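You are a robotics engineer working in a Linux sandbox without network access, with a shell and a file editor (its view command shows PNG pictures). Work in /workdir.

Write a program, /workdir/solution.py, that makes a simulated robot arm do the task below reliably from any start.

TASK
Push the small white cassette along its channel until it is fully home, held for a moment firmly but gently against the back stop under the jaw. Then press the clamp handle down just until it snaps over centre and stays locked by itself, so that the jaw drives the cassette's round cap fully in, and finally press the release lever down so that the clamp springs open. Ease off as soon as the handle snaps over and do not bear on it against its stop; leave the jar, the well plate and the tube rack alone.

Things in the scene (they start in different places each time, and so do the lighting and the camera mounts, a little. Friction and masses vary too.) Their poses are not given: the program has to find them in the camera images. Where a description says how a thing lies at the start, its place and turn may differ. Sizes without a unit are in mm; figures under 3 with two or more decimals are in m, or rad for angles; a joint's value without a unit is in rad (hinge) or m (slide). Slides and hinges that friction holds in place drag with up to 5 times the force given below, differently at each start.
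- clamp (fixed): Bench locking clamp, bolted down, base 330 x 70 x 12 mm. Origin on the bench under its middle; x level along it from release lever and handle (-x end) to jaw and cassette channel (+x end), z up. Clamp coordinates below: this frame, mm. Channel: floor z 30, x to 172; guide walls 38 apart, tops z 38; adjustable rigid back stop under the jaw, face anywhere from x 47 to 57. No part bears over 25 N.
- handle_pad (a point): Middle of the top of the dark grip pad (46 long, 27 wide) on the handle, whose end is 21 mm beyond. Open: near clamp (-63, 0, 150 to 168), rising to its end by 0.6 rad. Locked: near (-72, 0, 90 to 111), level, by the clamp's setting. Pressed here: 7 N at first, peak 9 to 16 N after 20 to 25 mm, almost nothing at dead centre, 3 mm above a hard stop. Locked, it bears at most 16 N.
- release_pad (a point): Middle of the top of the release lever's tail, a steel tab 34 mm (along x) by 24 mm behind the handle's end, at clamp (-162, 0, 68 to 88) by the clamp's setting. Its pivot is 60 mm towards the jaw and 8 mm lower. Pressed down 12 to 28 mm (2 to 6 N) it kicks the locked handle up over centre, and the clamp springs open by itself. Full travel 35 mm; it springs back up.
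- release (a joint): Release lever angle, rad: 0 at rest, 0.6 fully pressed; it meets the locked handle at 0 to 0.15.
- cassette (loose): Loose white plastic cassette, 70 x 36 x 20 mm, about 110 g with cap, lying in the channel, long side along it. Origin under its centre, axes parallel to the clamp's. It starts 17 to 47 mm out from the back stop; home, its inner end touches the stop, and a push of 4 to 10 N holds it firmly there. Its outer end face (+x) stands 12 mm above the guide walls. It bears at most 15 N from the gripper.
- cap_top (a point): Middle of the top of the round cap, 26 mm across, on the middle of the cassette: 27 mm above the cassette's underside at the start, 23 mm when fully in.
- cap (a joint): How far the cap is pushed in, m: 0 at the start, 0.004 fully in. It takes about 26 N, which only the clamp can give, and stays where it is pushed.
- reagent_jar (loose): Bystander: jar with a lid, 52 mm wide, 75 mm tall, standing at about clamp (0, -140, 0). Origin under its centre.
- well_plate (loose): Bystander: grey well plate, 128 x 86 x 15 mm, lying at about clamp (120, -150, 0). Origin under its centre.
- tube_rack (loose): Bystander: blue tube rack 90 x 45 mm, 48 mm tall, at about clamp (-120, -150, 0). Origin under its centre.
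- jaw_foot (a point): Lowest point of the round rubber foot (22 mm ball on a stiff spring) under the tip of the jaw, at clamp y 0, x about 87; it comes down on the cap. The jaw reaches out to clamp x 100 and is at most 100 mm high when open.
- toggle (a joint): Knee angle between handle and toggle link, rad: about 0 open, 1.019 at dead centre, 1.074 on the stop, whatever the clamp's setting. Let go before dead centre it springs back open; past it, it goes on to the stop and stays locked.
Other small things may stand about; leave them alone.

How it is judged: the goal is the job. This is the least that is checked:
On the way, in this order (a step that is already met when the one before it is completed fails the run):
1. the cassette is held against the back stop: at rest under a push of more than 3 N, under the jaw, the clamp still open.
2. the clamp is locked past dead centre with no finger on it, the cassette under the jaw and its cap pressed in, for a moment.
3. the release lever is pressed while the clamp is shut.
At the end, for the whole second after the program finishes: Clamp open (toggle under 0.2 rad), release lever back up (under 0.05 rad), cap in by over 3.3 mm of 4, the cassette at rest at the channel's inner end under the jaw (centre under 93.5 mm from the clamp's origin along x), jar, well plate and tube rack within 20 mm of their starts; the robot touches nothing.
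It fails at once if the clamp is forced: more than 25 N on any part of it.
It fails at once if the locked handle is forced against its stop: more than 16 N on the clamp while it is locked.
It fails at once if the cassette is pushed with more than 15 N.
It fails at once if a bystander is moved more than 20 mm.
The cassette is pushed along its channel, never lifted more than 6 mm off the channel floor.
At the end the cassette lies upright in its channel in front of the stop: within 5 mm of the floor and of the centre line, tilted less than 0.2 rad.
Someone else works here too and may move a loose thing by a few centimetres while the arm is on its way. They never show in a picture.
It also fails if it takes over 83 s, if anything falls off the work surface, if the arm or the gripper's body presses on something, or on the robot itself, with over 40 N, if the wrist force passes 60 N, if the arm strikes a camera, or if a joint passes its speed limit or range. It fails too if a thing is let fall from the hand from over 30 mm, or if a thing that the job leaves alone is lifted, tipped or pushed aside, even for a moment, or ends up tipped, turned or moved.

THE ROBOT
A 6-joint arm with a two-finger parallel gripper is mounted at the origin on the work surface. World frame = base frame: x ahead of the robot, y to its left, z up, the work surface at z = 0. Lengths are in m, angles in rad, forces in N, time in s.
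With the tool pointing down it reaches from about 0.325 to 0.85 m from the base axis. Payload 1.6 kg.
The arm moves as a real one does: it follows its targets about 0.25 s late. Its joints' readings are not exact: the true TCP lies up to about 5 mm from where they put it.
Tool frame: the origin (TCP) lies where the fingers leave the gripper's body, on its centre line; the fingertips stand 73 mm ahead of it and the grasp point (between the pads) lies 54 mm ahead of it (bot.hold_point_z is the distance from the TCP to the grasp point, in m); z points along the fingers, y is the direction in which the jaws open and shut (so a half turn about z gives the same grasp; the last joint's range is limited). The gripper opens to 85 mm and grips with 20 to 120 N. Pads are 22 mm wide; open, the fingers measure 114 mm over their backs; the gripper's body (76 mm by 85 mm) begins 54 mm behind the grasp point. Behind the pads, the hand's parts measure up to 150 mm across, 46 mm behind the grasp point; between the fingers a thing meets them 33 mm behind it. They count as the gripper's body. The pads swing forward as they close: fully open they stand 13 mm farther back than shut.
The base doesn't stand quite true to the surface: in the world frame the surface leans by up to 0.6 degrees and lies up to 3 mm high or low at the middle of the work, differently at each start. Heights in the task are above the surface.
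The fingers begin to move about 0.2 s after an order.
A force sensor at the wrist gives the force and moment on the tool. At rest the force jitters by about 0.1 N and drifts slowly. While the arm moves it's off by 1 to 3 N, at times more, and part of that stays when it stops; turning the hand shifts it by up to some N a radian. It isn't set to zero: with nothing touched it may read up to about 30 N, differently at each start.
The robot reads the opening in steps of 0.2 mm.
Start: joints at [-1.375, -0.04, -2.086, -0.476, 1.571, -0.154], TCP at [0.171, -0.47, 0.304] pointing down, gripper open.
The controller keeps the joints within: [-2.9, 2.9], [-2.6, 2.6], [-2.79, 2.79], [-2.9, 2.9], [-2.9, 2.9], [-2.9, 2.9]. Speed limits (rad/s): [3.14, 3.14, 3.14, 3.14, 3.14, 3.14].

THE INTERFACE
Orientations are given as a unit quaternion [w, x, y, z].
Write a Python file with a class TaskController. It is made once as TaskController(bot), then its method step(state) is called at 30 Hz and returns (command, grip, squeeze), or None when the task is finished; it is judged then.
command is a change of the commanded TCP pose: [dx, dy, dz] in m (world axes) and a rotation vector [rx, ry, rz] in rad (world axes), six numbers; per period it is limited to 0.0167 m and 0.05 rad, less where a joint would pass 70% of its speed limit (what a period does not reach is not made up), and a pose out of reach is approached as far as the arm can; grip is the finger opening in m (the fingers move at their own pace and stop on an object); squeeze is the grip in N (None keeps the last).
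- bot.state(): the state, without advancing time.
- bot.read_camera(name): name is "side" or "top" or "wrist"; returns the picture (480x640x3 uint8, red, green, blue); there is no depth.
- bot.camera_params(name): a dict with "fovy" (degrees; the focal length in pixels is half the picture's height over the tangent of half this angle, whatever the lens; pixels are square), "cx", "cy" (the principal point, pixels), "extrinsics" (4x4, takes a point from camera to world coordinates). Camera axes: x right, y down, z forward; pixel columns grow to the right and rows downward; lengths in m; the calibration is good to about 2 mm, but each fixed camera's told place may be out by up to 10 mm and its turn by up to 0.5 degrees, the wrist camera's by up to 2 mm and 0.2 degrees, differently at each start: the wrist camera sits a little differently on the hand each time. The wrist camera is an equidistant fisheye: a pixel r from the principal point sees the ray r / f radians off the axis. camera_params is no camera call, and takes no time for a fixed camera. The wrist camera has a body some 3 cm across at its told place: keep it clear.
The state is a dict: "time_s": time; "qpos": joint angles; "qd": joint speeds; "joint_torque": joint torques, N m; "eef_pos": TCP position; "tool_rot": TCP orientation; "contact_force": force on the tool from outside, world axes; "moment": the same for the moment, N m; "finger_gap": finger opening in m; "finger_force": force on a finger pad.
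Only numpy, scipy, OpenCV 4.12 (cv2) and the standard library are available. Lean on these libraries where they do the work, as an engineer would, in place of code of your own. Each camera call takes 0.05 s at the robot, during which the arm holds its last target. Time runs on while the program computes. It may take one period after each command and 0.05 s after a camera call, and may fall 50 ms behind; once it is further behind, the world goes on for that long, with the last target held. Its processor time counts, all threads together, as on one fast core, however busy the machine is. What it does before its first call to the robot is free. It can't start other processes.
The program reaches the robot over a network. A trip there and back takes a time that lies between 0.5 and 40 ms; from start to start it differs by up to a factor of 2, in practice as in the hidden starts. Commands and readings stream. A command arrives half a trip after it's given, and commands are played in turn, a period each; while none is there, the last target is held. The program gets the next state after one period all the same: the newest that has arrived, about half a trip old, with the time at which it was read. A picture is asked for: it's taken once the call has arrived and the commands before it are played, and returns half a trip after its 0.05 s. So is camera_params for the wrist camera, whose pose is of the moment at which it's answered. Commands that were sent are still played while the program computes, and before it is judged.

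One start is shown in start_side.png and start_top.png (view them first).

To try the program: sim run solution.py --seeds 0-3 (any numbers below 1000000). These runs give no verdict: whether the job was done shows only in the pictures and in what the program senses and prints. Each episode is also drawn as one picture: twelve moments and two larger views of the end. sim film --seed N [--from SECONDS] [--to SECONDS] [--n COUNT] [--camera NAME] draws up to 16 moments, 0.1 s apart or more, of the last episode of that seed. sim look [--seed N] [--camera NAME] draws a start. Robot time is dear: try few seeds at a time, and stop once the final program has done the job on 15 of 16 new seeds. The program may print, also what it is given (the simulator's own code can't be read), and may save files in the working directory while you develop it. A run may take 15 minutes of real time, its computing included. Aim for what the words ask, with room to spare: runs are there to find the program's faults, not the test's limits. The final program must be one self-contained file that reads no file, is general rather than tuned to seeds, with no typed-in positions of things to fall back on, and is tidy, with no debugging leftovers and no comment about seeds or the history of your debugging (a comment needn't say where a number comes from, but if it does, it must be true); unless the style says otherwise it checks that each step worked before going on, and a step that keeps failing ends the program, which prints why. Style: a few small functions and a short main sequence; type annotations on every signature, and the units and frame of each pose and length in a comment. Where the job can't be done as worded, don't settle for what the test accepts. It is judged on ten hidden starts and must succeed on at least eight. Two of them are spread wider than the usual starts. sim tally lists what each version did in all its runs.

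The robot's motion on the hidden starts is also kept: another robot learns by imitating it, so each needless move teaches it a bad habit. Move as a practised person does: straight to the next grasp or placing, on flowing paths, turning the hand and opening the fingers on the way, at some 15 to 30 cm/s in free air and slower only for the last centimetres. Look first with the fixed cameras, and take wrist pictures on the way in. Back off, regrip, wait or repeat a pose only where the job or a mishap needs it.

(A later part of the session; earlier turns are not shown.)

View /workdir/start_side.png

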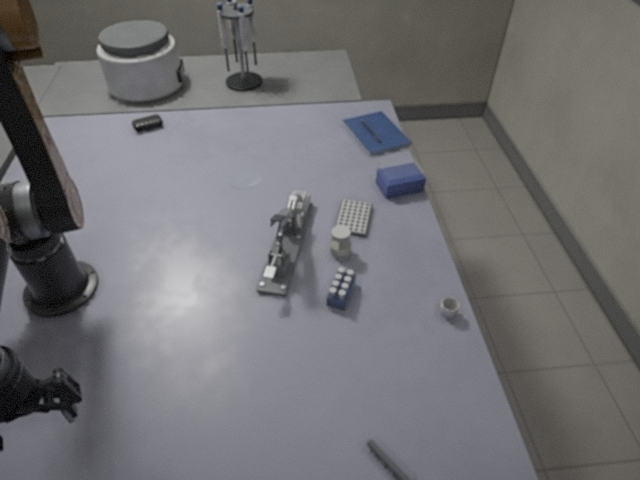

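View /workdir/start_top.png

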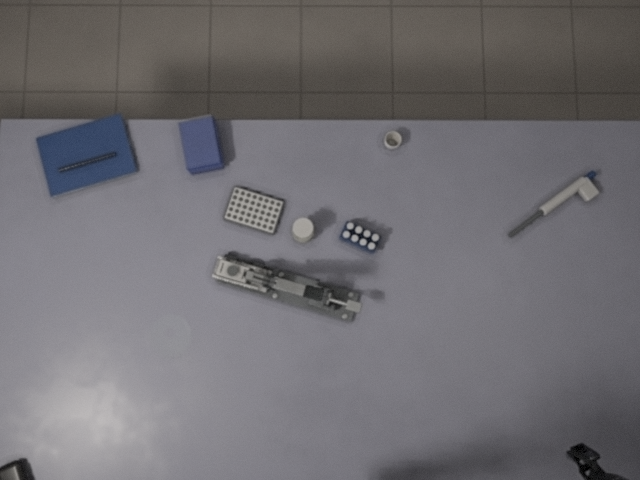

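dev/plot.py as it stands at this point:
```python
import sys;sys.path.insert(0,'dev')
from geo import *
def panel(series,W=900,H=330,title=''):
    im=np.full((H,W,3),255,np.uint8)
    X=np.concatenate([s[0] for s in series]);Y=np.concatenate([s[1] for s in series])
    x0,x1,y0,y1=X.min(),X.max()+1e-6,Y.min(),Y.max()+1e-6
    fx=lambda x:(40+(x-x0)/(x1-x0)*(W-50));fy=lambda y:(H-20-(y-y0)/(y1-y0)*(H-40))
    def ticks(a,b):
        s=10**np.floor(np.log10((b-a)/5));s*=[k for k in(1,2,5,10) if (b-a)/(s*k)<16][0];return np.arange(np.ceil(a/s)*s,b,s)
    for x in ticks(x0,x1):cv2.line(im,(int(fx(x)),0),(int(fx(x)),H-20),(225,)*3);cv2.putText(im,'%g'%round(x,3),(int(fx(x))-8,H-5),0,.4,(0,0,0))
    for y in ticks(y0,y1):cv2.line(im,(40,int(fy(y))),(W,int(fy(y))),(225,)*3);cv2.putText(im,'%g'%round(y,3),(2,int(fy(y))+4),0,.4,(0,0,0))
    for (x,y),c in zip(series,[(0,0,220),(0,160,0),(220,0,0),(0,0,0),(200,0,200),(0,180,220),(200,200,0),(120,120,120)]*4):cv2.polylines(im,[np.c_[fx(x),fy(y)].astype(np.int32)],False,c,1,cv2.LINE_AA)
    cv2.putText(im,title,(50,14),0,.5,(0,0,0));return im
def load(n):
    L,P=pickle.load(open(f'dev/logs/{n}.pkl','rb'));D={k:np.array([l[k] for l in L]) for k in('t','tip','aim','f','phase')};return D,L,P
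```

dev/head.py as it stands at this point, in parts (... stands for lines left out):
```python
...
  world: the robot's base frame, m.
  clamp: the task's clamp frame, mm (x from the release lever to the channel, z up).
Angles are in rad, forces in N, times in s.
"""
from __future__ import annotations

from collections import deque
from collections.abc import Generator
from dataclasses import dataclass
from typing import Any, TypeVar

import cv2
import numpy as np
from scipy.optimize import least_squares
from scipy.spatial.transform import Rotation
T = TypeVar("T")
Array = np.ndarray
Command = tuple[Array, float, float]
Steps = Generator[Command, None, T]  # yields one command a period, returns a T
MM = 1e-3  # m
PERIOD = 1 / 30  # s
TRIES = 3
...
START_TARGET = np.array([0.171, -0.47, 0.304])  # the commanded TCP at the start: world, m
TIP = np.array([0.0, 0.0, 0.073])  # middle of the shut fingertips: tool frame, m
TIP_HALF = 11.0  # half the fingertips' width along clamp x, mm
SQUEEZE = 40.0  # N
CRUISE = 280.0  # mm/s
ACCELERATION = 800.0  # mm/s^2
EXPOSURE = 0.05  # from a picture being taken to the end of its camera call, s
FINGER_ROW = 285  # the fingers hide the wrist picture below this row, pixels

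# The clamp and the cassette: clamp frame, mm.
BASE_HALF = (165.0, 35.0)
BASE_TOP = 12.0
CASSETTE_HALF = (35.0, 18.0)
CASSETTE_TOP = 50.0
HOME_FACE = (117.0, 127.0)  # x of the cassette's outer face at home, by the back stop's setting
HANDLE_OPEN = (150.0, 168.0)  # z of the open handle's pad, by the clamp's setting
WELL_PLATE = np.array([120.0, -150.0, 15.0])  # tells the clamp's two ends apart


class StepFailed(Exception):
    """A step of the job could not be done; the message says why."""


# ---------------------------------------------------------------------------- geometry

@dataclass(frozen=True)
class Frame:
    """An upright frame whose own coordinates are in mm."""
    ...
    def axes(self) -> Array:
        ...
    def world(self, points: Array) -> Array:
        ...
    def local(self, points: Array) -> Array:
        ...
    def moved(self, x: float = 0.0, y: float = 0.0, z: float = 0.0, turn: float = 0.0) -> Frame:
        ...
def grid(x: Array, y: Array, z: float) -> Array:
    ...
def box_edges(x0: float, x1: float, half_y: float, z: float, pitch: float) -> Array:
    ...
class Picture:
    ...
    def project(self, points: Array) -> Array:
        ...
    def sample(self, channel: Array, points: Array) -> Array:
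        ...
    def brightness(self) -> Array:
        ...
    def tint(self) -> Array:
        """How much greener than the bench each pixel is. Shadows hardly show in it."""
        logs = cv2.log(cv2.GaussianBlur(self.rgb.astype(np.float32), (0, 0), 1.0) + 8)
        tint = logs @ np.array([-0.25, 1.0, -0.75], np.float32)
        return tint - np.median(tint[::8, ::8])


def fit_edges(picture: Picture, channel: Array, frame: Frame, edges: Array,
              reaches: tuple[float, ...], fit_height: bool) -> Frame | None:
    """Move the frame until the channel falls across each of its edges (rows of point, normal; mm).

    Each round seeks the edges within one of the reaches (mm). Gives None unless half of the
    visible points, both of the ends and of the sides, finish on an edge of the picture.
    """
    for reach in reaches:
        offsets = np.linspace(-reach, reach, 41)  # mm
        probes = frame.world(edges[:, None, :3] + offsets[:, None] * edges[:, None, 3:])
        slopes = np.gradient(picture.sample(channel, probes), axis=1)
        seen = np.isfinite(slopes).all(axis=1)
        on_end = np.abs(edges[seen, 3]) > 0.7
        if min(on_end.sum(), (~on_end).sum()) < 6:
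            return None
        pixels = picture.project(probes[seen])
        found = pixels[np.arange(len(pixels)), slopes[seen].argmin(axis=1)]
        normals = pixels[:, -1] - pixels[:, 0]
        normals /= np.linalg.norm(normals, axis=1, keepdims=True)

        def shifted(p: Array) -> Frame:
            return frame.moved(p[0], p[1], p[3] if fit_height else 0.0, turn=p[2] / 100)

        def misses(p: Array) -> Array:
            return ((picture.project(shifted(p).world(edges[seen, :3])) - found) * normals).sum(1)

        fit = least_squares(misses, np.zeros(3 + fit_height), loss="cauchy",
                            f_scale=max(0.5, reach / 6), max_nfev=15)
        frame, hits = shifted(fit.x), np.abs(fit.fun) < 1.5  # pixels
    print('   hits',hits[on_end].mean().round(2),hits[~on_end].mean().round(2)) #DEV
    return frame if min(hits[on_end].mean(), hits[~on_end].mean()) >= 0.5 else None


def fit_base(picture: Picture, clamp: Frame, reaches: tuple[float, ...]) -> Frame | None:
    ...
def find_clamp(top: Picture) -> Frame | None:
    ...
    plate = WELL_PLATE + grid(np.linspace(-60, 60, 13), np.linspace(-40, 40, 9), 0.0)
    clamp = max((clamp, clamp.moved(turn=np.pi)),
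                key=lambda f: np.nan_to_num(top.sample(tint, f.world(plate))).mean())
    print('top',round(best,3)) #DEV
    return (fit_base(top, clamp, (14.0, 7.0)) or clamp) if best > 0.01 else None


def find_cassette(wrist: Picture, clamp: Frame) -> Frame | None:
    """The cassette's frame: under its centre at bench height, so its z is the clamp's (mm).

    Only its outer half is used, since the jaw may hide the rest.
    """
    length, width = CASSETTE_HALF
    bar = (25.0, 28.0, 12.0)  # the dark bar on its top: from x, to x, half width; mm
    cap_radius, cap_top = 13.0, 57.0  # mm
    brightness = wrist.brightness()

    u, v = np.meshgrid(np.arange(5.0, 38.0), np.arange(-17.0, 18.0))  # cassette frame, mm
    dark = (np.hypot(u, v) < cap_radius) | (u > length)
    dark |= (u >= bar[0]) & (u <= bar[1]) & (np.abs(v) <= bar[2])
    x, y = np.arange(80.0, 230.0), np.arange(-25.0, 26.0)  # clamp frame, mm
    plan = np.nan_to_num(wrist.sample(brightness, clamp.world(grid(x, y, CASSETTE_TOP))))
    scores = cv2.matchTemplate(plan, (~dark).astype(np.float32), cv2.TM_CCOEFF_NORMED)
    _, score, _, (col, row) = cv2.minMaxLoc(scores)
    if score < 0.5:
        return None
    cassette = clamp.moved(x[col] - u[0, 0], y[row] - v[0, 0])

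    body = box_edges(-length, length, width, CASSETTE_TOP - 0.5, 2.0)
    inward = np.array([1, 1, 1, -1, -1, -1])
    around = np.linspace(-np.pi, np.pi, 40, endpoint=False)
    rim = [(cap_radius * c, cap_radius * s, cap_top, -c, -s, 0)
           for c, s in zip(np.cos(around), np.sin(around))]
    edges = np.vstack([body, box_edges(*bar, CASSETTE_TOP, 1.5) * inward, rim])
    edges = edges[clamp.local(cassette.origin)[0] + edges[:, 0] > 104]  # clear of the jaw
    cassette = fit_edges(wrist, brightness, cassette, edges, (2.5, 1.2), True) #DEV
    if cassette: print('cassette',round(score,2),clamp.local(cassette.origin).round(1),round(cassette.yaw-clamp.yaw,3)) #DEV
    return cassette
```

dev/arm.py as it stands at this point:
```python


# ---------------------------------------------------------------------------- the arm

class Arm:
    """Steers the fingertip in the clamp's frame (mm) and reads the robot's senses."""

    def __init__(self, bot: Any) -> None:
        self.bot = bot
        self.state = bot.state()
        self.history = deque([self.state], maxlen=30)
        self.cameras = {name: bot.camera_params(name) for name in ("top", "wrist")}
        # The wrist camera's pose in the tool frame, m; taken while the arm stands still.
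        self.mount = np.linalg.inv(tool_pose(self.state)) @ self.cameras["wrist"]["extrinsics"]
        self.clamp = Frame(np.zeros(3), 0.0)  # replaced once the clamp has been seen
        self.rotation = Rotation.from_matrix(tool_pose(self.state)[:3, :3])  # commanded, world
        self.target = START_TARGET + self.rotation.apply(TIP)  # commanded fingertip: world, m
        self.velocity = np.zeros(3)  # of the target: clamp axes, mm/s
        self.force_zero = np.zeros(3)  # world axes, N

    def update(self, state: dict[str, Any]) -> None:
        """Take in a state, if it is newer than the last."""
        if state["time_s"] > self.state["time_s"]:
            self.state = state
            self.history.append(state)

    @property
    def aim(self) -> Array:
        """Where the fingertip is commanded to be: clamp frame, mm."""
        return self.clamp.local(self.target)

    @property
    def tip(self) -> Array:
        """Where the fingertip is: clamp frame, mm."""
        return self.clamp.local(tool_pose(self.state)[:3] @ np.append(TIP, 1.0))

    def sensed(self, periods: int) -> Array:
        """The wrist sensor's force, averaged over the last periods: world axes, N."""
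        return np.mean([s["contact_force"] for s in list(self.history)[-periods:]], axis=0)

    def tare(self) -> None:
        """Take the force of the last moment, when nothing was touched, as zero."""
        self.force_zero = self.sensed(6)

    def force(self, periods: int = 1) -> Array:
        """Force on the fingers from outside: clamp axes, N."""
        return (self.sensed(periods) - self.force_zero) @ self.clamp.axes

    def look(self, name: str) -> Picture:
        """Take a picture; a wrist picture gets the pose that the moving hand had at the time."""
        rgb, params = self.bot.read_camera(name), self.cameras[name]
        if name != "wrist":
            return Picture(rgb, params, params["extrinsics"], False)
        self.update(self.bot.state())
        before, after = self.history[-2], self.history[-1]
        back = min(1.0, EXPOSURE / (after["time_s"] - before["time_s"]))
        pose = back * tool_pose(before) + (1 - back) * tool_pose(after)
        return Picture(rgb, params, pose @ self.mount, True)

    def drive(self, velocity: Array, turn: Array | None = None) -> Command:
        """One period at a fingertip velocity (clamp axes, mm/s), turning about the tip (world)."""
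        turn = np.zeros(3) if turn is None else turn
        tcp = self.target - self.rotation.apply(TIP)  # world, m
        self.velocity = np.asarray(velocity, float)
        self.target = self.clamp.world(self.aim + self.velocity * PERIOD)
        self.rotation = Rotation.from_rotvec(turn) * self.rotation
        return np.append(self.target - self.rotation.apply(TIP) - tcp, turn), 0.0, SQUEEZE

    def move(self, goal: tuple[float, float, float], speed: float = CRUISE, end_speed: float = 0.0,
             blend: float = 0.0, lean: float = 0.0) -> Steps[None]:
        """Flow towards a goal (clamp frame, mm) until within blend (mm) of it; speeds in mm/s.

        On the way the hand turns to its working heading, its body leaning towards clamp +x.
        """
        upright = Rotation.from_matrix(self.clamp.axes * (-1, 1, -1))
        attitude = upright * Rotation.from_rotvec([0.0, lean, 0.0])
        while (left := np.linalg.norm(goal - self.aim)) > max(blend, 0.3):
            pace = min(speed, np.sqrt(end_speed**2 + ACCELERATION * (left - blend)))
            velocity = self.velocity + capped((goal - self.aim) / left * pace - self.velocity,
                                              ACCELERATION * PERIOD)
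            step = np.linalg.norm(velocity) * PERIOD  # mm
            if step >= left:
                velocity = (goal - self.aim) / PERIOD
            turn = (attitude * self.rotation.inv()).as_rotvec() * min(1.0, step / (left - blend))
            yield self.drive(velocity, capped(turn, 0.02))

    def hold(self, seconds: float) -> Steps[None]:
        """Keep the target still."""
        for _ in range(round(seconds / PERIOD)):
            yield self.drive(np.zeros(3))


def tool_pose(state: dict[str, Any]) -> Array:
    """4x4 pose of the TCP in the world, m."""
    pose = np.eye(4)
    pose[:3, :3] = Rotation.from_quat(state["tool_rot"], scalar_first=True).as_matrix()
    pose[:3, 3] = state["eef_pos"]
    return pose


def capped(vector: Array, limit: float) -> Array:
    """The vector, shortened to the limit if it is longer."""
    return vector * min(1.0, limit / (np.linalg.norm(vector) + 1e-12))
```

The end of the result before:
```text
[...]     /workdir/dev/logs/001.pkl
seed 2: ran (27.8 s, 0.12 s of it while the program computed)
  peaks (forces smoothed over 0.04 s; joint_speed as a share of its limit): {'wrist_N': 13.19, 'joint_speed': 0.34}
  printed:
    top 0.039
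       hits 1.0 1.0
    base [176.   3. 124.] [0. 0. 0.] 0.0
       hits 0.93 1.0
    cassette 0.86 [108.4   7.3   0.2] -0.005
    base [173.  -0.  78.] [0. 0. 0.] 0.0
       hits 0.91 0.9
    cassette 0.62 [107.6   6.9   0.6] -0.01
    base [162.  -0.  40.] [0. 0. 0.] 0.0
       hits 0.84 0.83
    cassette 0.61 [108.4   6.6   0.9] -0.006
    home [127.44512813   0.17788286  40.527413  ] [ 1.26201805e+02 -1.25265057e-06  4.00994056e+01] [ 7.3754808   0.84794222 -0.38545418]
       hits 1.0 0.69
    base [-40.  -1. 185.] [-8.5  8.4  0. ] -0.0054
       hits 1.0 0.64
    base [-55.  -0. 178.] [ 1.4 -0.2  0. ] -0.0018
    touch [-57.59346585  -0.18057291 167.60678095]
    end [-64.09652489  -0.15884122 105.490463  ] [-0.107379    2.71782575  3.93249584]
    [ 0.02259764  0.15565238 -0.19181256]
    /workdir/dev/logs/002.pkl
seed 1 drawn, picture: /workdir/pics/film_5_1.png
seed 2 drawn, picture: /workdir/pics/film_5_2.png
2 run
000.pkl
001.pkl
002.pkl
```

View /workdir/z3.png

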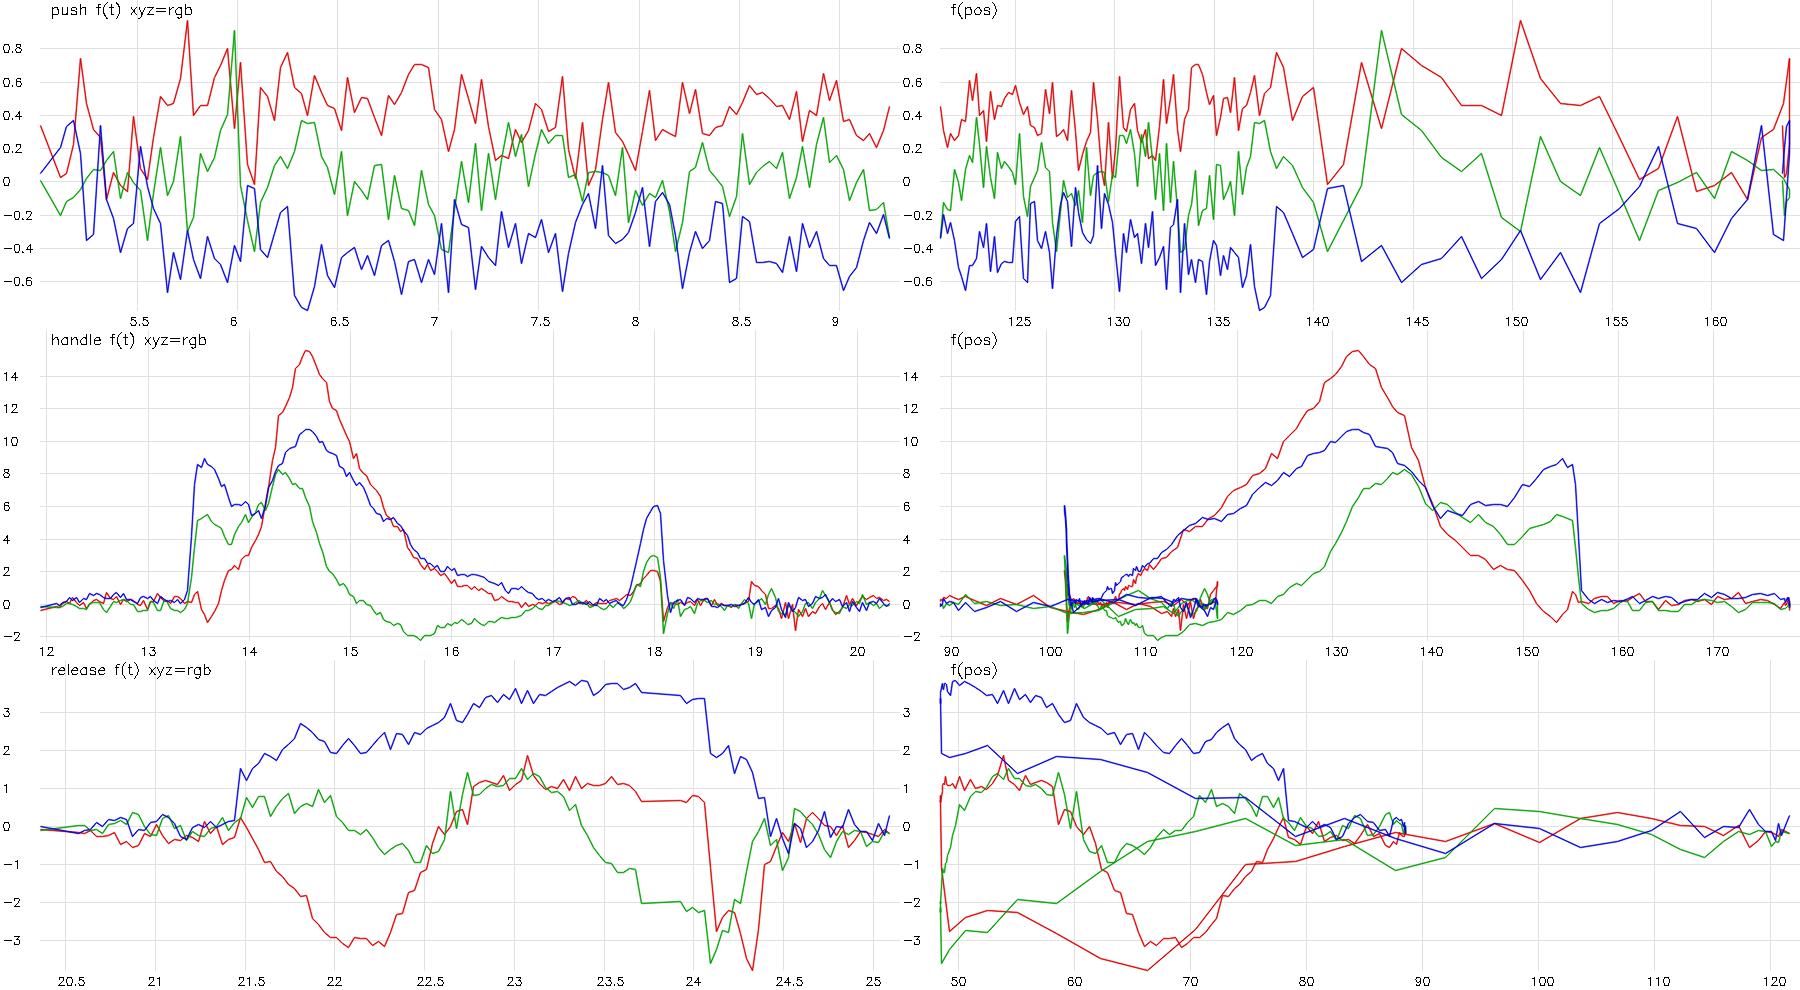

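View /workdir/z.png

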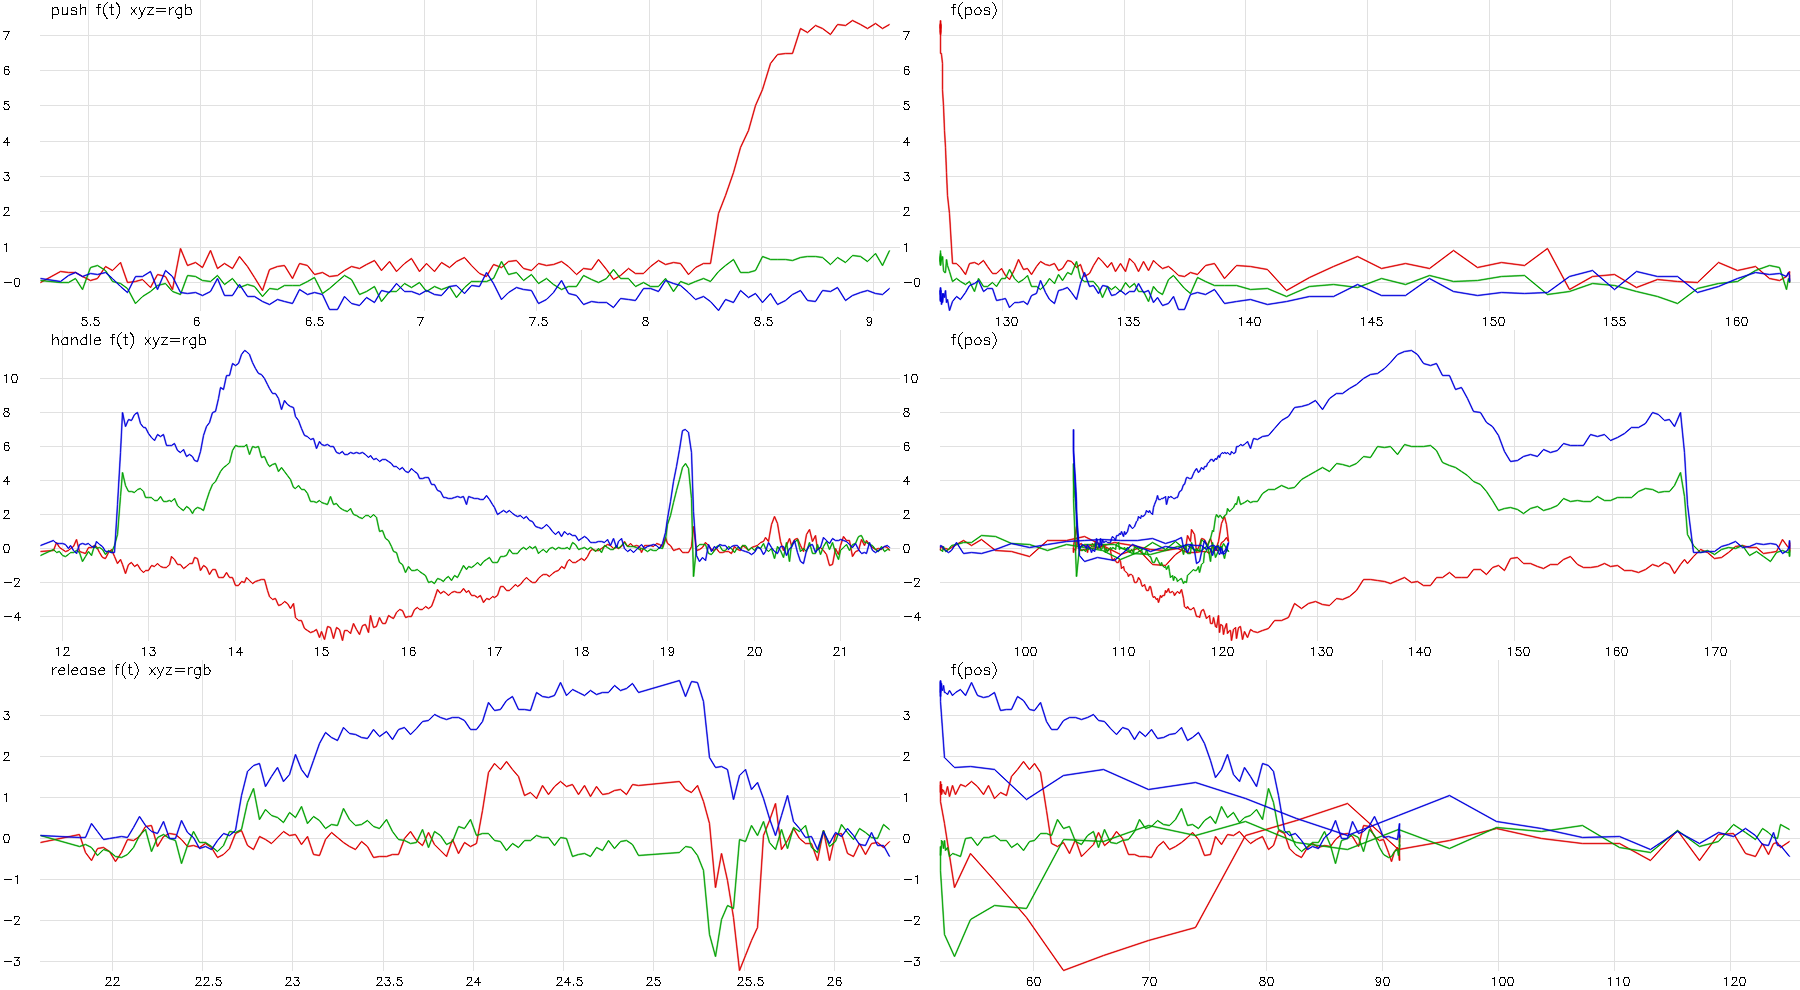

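```bash
cd /workdir; cat > dev/p2.py <<'E'
import sys;sys.path.insert(0,'dev')
from plot import *
rows=[]
for n in sys.argv[1:]:
    D,L,P=load(n);T=[p for p in P if p['name']=='top']
    o,yaw=P[1]['clamp']
    rows.append(np.vstack([rect(p['rgb'],p['params'],o,np.array([np.cos(yaw),np.sin(yaw),0]),90,(-190,190),(-50,50),1.6,False,False) for p in T]))
cv2.imwrite('z.png',np.hstack(rows))
E
python3 dev/p2.py 000 001 002; python3 -c "
import sys;sys.path.insert(0,'dev')
from plot import *
o=[]
for n in('001','002'):
  D,L,P=load(n);W=[p['rgb'][...,::-1] for p in P if p['name']=='wrist'];o.append(np.hstack([W[0],W[1],W[4]]))
cv2.imwrite('z2.png',np.vstack(o))"
```

View /workdir/z.png

View /workdir/z2.png

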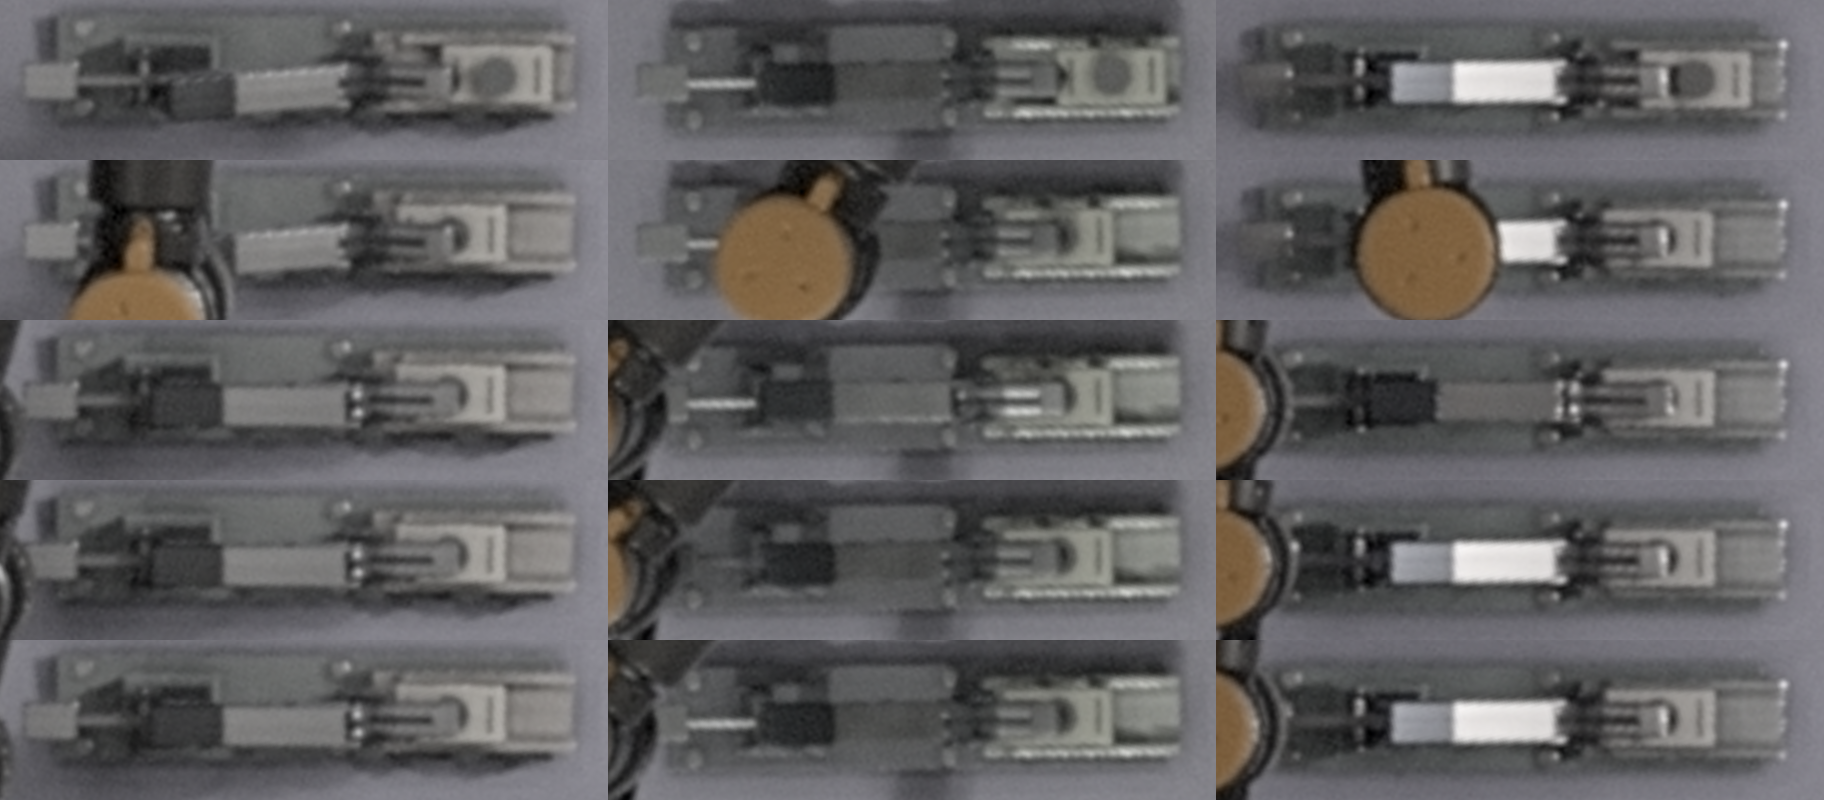

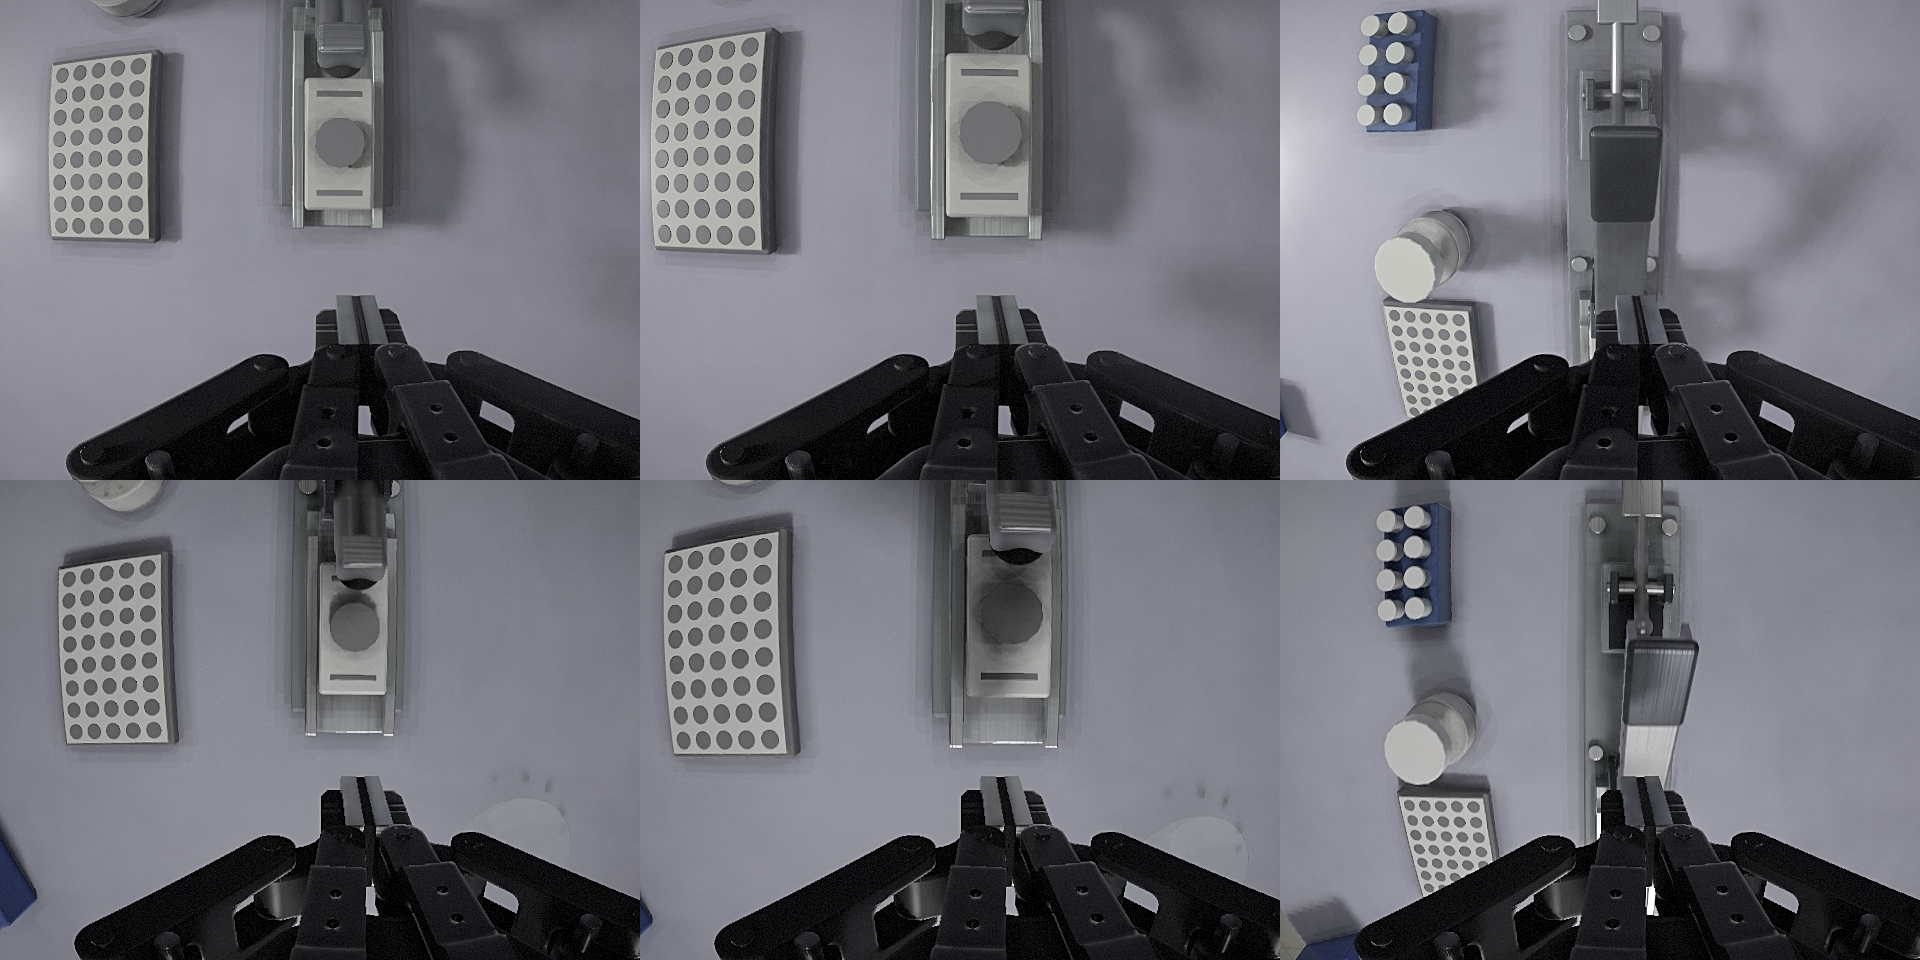

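```bash
cd /workdir; python3 - <<'E'
s=open('dev/head.py').read()
s=s.replace('''        slopes = np.gradient(picture.sample(channel, probes), axis=1)
        seen = np.isfinite(slopes).all(axis=1)
''','''        slopes = np.gradient(picture.sample(channel, probes), axis=1)
        seen = np.isfinite(slopes).mean(axis=1) > 0.5
''').replace("slopes[seen].argmin(axis=1)","np.nanargmin(slopes[seen], axis=1)")
a=s.index('def find_cassette')
s=s[:a]+'''def match_cassette(picture: Picture, clamp: Frame) -> tuple[Frame, float]:
    """The likeliest frame of the cassette in the channel, and its correlation with the picture.

    That frame lies under the cassette's centre at bench height, so its z is the clamp's (mm).
    """
    u, v = np.meshgrid(np.arange(-14.0, 38.0), np.arange(-17.0, 18.0))  # cassette frame, mm
    dark = (np.hypot(u, v) < CAP_RADIUS) | (u > CASSETTE_HALF[0])
    dark |= (u >= BAR[0]) & (u <= BAR[1]) & (np.abs(v) <= BAR[2])
    x, y = np.arange(60.0, 225.0), np.arange(-23.0, 24.0)  # clamp frame, mm
    plan = picture.sample(picture.brightness(), clamp.world(grid(x, y, CASSETTE_TOP)))
    plan = np.nan_to_num(plan, nan=np.nanmedian(plan))
    scores = cv2.matchTemplate(detail(plan), detail(~dark), cv2.TM_CCOEFF_NORMED)
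    _, score, _, (col, row) = cv2.minMaxLoc(scores)
    o=scores.max(0);o[max(0,col-8):col+9]=-1;print('   match',picture.on_wrist,round(score,2),o.max().round(2),x[col]-u[0,0],y[row]-v[0,0]) #DEV
    return clamp.moved(x[col] - u[0, 0], y[row] - v[0, 0]), score


def fit_cassette(wrist: Picture, clamp: Frame) -> Frame | None:
    """The cassette's frame, with its height, from the edges of its body, bar and cap (mm)."""
    cassette, score = match_cassette(wrist, clamp)
    if score < 0.3:
        return None
    length, width = CASSETTE_HALF
    body = box_edges(-length, length, width, CASSETTE_TOP - 0.5, 2.0)
    bar = box_edges(*BAR, CASSETTE_TOP, 1.5) * (1, 1, 1, -1, -1, -1)
    around = np.linspace(-np.pi, np.pi, 40, endpoint=False)
    cap = [(CAP_RADIUS * c, CAP_RADIUS * s, CAP_TOP, -c, -s, 0)
           for c, s in zip(np.cos(around), np.sin(around))]
    edges = np.vstack([body, bar, cap])
    edges = edges[clamp.local(cassette.origin)[0] + edges[:, 0] > JAW_END + 4]
    return fit_edges(wrist, wrist.brightness(), cassette, edges, (2.5, 1.2), True)


def handle_change(first: Picture, second: Picture, clamp: Frame) -> float:
    """How much the handle's looks differ between two pictures from the top camera."""
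    points = clamp.world(grid(np.arange(-95.0, 55.0), np.arange(-25.0, 26.0), 110.0))  # world, m
    plans = [detail(picture.sample(picture.brightness(), points)) for picture in (first, second)]
    return float(np.abs(plans[0] - plans[1]).mean())
'''
s=s.replace('''def fit_edges(''','''def detail(plan: Array) -> Array:
    """A plan view (1 mm a pixel) without its broad shading."""
    plan = plan.astype(np.float32)
    return plan - cv2.GaussianBlur(plan, (0, 0), 6.0)


def fit_edges(''',1)
s=s.replace('''CASSETTE_TOP = 50.0
''','''CASSETTE_TOP = 50.0
CAP_RADIUS = 13.0
CAP_TOP = 57.0
BAR = (25.0, 28.0, 12.0)  # the dark bar on the cassette, from its centre: x from, x to, half width
JAW_END = 100.0  # x
''').replace('''HANDLE_OPEN = (150.0, 168.0)  # z of the open handle's pad, by the clamp's setting
''','').replace('''

class StepFailed''','''
# The push: fingertip positions in the clamp frame, mm.
PUSH_Z = 40.0
PUSH_LEAN = 0.12  # keeps the palm away from the jaw, rad
PUSH_FORCE = 6.5  # N
PUSH_GAP = 8.0  # the finger comes down this far behind the cassette

# The handle and the release lever: fingertip positions in the clamp frame, mm.
OVER_HANDLE = (-56.0, 0.0, 180.0)  # the fingertip's leading edge is over the middle of the pad
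HANDLE_LOWEST = 143.0  # z by which the finger must have met the open handle
HANDLE_STROKE = (40.0, 70.0)  # dead centre lies between these depths under the first touch
OVERTRAVEL = 1.5  # past dead centre: half way to the stop
LEVER_X = -171.0  # the fingertip's trailing edge is over the middle of the tab
LEVER_DROP = 27.0  # from the handle's dead centre down to the tab
LEVER_STROKE = 31.0


class StepFailed''').replace("from collections.abc import Generator","from collections.abc import Callable, Generator")
open('dev/head.py','w').write(s)
s=open('dev/arm.py').read()
a=s.index('    def sensed');b=s.index('    def look')
s=s[:a]+'''    def sensed(self, periods: int, skip: int = 0) -> Array:
        """Mean wrist force over some periods, ending skip periods ago: world axes, N."""
        forces = [state["contact_force"] for state in reversed(self.history)]
        return np.mean(forces[skip:skip + periods], axis=0)

    def tare(self, skip: int = 0) -> None:
        """Take as zero the force up to skip periods ago, when nothing was touched."""
        self.force_zero = self.sensed(12, skip)

    def force(self, periods: int = 1) -> Array:
        """Force on the fingers from outside: clamp axes, N."""
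        return (self.sensed(periods) - self.force_zero) @ self.clamp.axes

'''+s[b:]
s+='''

def until(steps: Steps[None], done: Callable[[], bool]) -> Steps[bool]:
    """Play the steps until done() holds; tell whether it came to hold."""
    for command in steps:
        yield command
        if done():
            return True
    return False
'''
open('dev/arm.py','w').write(s)
E
cat > dev/job.py <<'E'


# ---------------------------------------------------------------------------- the job

def locate_clamp(arm: Arm) -> Picture:
    """Set the arm's clamp frame from the top camera, and return the picture."""
    for _ in range(TRIES):
        top = arm.look("top")
        if (clamp := find_clamp(top)) is not None:
            arm.clamp = clamp
            return top
    raise StepFailed("the top camera does not show the clamp")


def sight_cassette(arm: Arm) -> float | None:
    """Refine the clamp's frame by a wrist picture; return x of the cassette's outer face, mm."""
    wrist = arm.look("wrist")
    clamp = fit_base(wrist, arm.clamp, (28.0, 8.0, 3.0))
    cassette = clamp and fit_cassette(wrist, clamp)
    if cassette is None:
        return None
    x, _, z = clamp.local(cassette.origin)
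    print('front',arm.tip.round(),arm.clamp.local(clamp.origin).round(1),round(clamp.yaw-arm.clamp.yaw,4),'cas',clamp.local(cassette.origin).round(1)) #DEV
    arm.clamp = clamp.moved(z=z)
    return x + CASSETTE_HALF[0]


def reach_behind_cassette(arm: Arm) -> Steps[bool]:
    """Bring the finger down behind the cassette, looking twice on the way in case it is moved."""
    yield from arm.move((195.0, 0.0, 130.0), end_speed=150.0, blend=20.0, lean=PUSH_LEAN)
    yield from arm.move((192.0, 0.0, 100.0), 150.0, end_speed=120.0, blend=5.0, lean=PUSH_LEAN)
    for z, speed in ((62.0, 120.0), (PUSH_Z, 50.0)):  # mm, mm/s
        if (face := sight_cassette(arm)) is None:
            return False
        goal = (face + PUSH_GAP + TIP_HALF, 0.0, z)
        yield from arm.move(goal, speed, end_speed=40.0, lean=PUSH_LEAN)
    return True


def slide_home(arm: Arm) -> Steps[bool]:
    """Push the cassette along until the force holds it still; tell whether that was at the stop."""
    arm.tare()
    firm = 0.0  # how long the push has been firm, s
    deadline = arm.state["time_s"] + 10.0
    while firm < 0.7 and arm.state["time_s"] < deadline:
        push, face = arm.force(2)[0], arm.aim[0] - TIP_HALF  # N, mm
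        if face < HOME_FACE[0] - 8:
            return False
        firm = firm + PERIOD if 4.5 < push < 9.5 else 0.0
        free = face > HOME_FACE[1] + 3 and push < 2.5
        speed = 35.0 if free else np.clip(0.9 * (PUSH_FORCE - push), -6.0, 6.0)  # mm/s
        yield arm.drive(np.array([-speed, 0.0, 0.0]))
    print('home',arm.tip[0]-TIP_HALF,arm.force(4)) #DEV
    return firm >= 0.7 and arm.tip[0] - TIP_HALF < HOME_FACE[1] + 4


def push_cassette(arm: Arm) -> Steps[None]:
    """Hold the cassette against the back stop, then draw the finger back and up."""
    for _ in range(TRIES):
        trouble = "the wrist camera does not show the cassette in its channel"
        if (yield from reach_behind_cassette(arm)):
            trouble = "the cassette does not come to rest against the back stop"
            home = yield from slide_home(arm)
            yield from arm.move((arm.aim[0] + 10, 0.0, 55.0), 120.0, end_speed=120.0, blend=6.0,
                                lean=PUSH_LEAN)
            if home:
                return
    raise StepFailed(trouble)


def reach_handle(arm: Arm) -> Steps[None]:
    """Swing over the jaw to the handle, and refine the clamp's frame at this end."""
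    yield from arm.move((125.0, 0.0, 135.0), end_speed=CRUISE, blend=25.0)
    yield from arm.move((-15.0, 0.0, 192.0), end_speed=180.0, blend=25.0)
    yield from arm.move(OVER_HANDLE, 180.0, end_speed=30.0, blend=1.0)
    old=arm.clamp #DEV
    arm.clamp = fit_base(arm.look("wrist"), arm.clamp, (8.0, 3.0)) or arm.clamp
    print('rear',arm.tip.round(),old.local(arm.clamp.origin).round(1),round(arm.clamp.yaw-old.yaw,4)) #DEV


def cassette_is_out(top: Picture, clamp: Frame) -> bool:
    """Whether the top camera shows the cassette well out from under the jaw."""
    cassette, score = match_cassette(top, clamp)
    face = clamp.local(cassette.origin)[0] + CASSETTE_HALF[0]  # mm
    return score > 0.5 and face > HOME_FACE[1] + 8


def press_handle(arm: Arm, touch_z: float) -> Steps[float]:
    """Follow the handle's arc down from its first touch; return z of dead centre (clamp, mm).

    Past its peak the force falls in a straight line to nothing at dead centre, so that point is
    foreseen while the finger is still a few mm above it.
    """
    fall: list[tuple[float, float]] = []  # force along the arc (N), fingertip z (mm)
    while True:
        depth, force = touch_z - arm.aim[2], arm.force()  # mm, N
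        slant = 0.48 - depth / 108  # of the pad's path from the vertical
        back = np.array([np.sin(slant), 0.0, np.cos(slant)])  # up the path, clamp axes
        resistance = arm.force(2) @ back
        if np.linalg.norm(force) > 21 or depth > HANDLE_STROKE[1]:
            raise StepFailed("the handle does not give way")
        if depth < HANDLE_STROKE[0] and resistance < 1.0:
            raise StepFailed("the finger lost the handle")
        if depth > HANDLE_STROKE[0] and resistance < 5.0:
            fall.append((force @ back, arm.tip[2]))
            if resistance < 1.5 and len(fall) > 5:
                forces, heights = np.transpose(fall)
                slope, offset = np.polyfit(heights, forces, 1)
                print('fall',len(fall),slope,arm.tip[2],arm.aim[2],-offset/slope,touch_z) #DEV
                return float(np.clip(-offset / slope, arm.tip[2] - 5, arm.tip[2]))
        speed = 35.0 if depth < 30 else np.clip(3.0 * resistance, 8.0, 35.0)  # mm/s
        give = 0.9 * (force - (force @ back) * back)  # yields to the pad's sideways drag, mm/s
        yield arm.drive(give - speed * back)


def lock_clamp(arm: Arm) -> Steps[float]:
    """Press the handle just over centre and let go; return z of dead centre (clamp, mm)."""
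    arm.tare()
    descent = arm.move((OVER_HANDLE[0], 0.0, HANDLE_LOWEST - 10), 35.0, end_speed=35.0)
    if not (yield from until(descent, lambda: arm.force()[2] > 3.0)):
        raise StepFailed("the finger did not meet the handle")
    arm.tare(skip=2)
    touch_z = arm.tip[2]
    for attempt in range(TRIES):
        dead_centre = yield from press_handle(arm, touch_z)
        x, y, z = arm.aim
        bottom = min(z, dead_centre - OVERTRAVEL - 0.7 * attempt)
        yield from arm.move((x, y, bottom), 10.0, end_speed=10.0)
        yield from until(arm.hold(0.5), lambda: arm.tip[2] < bottom + 0.3 or arm.force()[2] > 2.0)
        print('bottom',bottom,arm.tip,arm.force(3)) #DEV
        # An unlocked handle would follow the rising finger and push on it.
        yield from until(arm.move((x, y, dead_centre + 20), 50.0, end_speed=50.0),
                         lambda: arm.tip[2] > dead_centre + 8)
        yield from until(arm.hold(0.5), lambda: arm.tip[2] > dead_centre + 8)
        print('lifted',arm.tip,arm.aim,arm.force(3)) #DEV
        if arm.force(3)[2] < 1.5:
            return dead_centre
    raise StepFailed("the handle does not stay locked")


def release_clamp(arm: Arm, dead_centre: float, opened: Picture, seen: Frame) -> Steps[None]:
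    """Press the release lever and rise clear, until the clamp looks as it did when open.

    dead_centre is a z in the clamp's frame, mm; seen is that frame as the top camera has it.
    """
    tab_z = dead_centre - LEVER_DROP  # mm
    yield from arm.move((LEVER_X + 15, 0.0, dead_centre + 12), 200.0, end_speed=100.0, blend=15.0)
    yield from arm.move((LEVER_X, 0.0, tab_z + 14), 120.0, end_speed=45.0, blend=1.0)
    locked = arm.look("top")
    for attempt in range(TRIES):
        bottom = tab_z - LEVER_STROKE - 2 * attempt  # mm
        yield from until(arm.move((LEVER_X, 0.0, bottom), 45.0), lambda: arm.force(2)[2] > 8.0)
        yield from until(arm.hold(0.6), lambda: arm.tip[2] < bottom + 0.7 or arm.force(2)[2] > 8.0)
        yield from arm.move((LEVER_X, 0.0, tab_z + 35), 160.0)
        yield from arm.hold(0.2)
        now = arm.look("top")
        print('open',handle_change(now, opened, seen), handle_change(now, locked, seen)) #DEV
        if handle_change(now, opened, seen) < handle_change(now, locked, seen):
            return
    raise StepFailed("the clamp does not spring open")


def job(arm: Arm) -> Steps[None]:
    """The whole task."""
    opened = locate_clamp(arm)
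    seen = arm.clamp  # as the top camera has it, calibration error included
    match_cassette(opened,seen) #DEV
    for _ in range(TRIES):
        yield from arm.move((0.0, 20.0, 215.0), end_speed=CRUISE, blend=50.0, lean=PUSH_LEAN)
        yield from push_cassette(arm)
        yield from reach_handle(arm)
        if not cassette_is_out(arm.look("top"), seen):
            break
    else:
        raise StepFailed("the cassette does not stay home")
    dead_centre = yield from lock_clamp(arm)
    yield from release_clamp(arm, dead_centre, opened, seen)
    print("Done: cassette held home, clamp locked on it, then released.")


def job_or_retreat(arm: Arm) -> Steps[None]:
    """Do the job; if a step fails, say why and lift the finger off whatever it bears on."""
    try:
        yield from job(arm)
    except StepFailed as reason:
        print(f"Stopped: {reason}.")
        arm.velocity = np.zeros(3)
        for _ in range(15):
            yield arm.drive(np.array([0.0, 0.0, 120.0]))


class TaskController:
    """Plays the job, one command a period."""

    def __init__(self, bot: Any) -> None:
        self.arm = Arm(bot)
        self.steps = job_or_retreat(self.arm)

    def step(self, state: dict[str, Any]) -> Command | None:
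        """The next command, or None when the job is over."""
        self.arm.update(state)
        return next(self.steps, None)
E
cat > dev/t4.py <<'E'
import sys,glob;sys.path.insert(0,'dev')
from plot import *
from head import *
for n in sys.argv[1:]:
    D,L,P=load(n);print('==',n)
    pic=[Picture(p['rgb'],p['params'],p['pose'],p['name']=='wrist') for p in P]
    c=Frame(*P[1]['clamp']);T=[q for q,p in zip(pic,P) if p['name']=='top']
    for t in T[:2]:match_cassette(t,c)
    print(handle_change(T[-1],T[0],c),handle_change(T[-1],T[2],c))
    W=[q for q in pic if q.on_wrist]
    for w in W[:2]:
        c2=fit_base(w,c,(28,8,3));k=fit_cassette(w,c2);print(c.local(c2.origin),c2.yaw-c.yaw,c2.local(k.origin))
    c2=c2.moved(z=c2.local(k.origin)[2])
    for w in W[4:6]:
        c3=fit_base(w,c2,(8,3));print('rear',c3 and (c2.local(c3.origin),c3.yaw-c2.yaw))
E
python3 dev/t4.py 000 001 002
```

```text
== 000
   match False 0.61 0.31 123.0 -2.0
   match False 0.53 0.33 94.0 -1.0
0.0787012055516243 0.009293907321989536
   hits 1.0 0.97
   match True 0.65 0.33 122.0 1.0
   hits 0.9 0.99
[-3.8892  4.2482  0.    ] -0.0034865159818191493 [121.597   -0.0759   2.5426]
   hits 1.0 0.79
   match True 0.69 0.33 122.0 0.0
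   hits 0.9 0.97
[-4.0594  4.6062  0.    ] -0.004833907512131086 [121.55    -0.5116   4.173 ]
   hits 1.0 0.83
rear (array([-1.6078, -0.9769,  0.    ]), np.float64(0.0040893866103211))
   hits 1.0 0.82
rear (array([-1.3516, -0.8757,  0.    ]), np.float64(0.0054586077071205885))
== 001
   match False 0.65 0.28 126.0 2.0
   match False 0.48 0.29 93.0 2.0
0.014048232696950436 0.054977357387542725
   hits 0.83 0.71
   match True 0.53 0.25 127.0 -6.0
   hits 0.93 0.93
[-18.1211   4.4789   0.    ] -0.0017831912591377286 [127.5221  -7.2453   0.7068]
   hits 0.92 0.62
   match True 0.49 0.26 127.0 -6.0
   hits 0.93 0.79
[-18.9158   4.0857   0.    ] 0.0015574141881893322 [127.627   -7.5808  -0.0252]
   hits 1.0 0.83
rear (array([ 0.6896, -7.999 ,  0.    ]), np.float64(-0.0008039002066970724))
   hits 1.0 0.77
rear (array([ 0.6016, -7.9771,  0.    ]), np.float64(8.727984729617333e-05))
== 002
   match False 0.37 0.28 115.0 0.0
   match False 0.4 0.31 90.0 1.0
0.021942224353551865 0.1336142122745514
   hits 1.0 0.71
   match True 0.6 0.26 114.0 0.0
   hits 0.92 0.97
[-5.6009  7.9531  0.    ] -0.002337534135143704 [113.8666  -0.4456   0.9519]
   hits 1.0 0.52
   match True 0.65 0.26 114.0 1.0
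   hits 0.9 0.89
[-6.4941  7.0739  0.    ] -0.004858492145237259 [114.1376   0.3157   0.5752]
   hits 1.0 0.66
rear (array([-1.9054,  1.3488,  0.    ]), np.float64(-0.0015059211358514624))
   hits 1.0 0.57
rear (array([-0.553 ,  0.9921,  0.    ]), np.float64(-0.004819458158921819))
```

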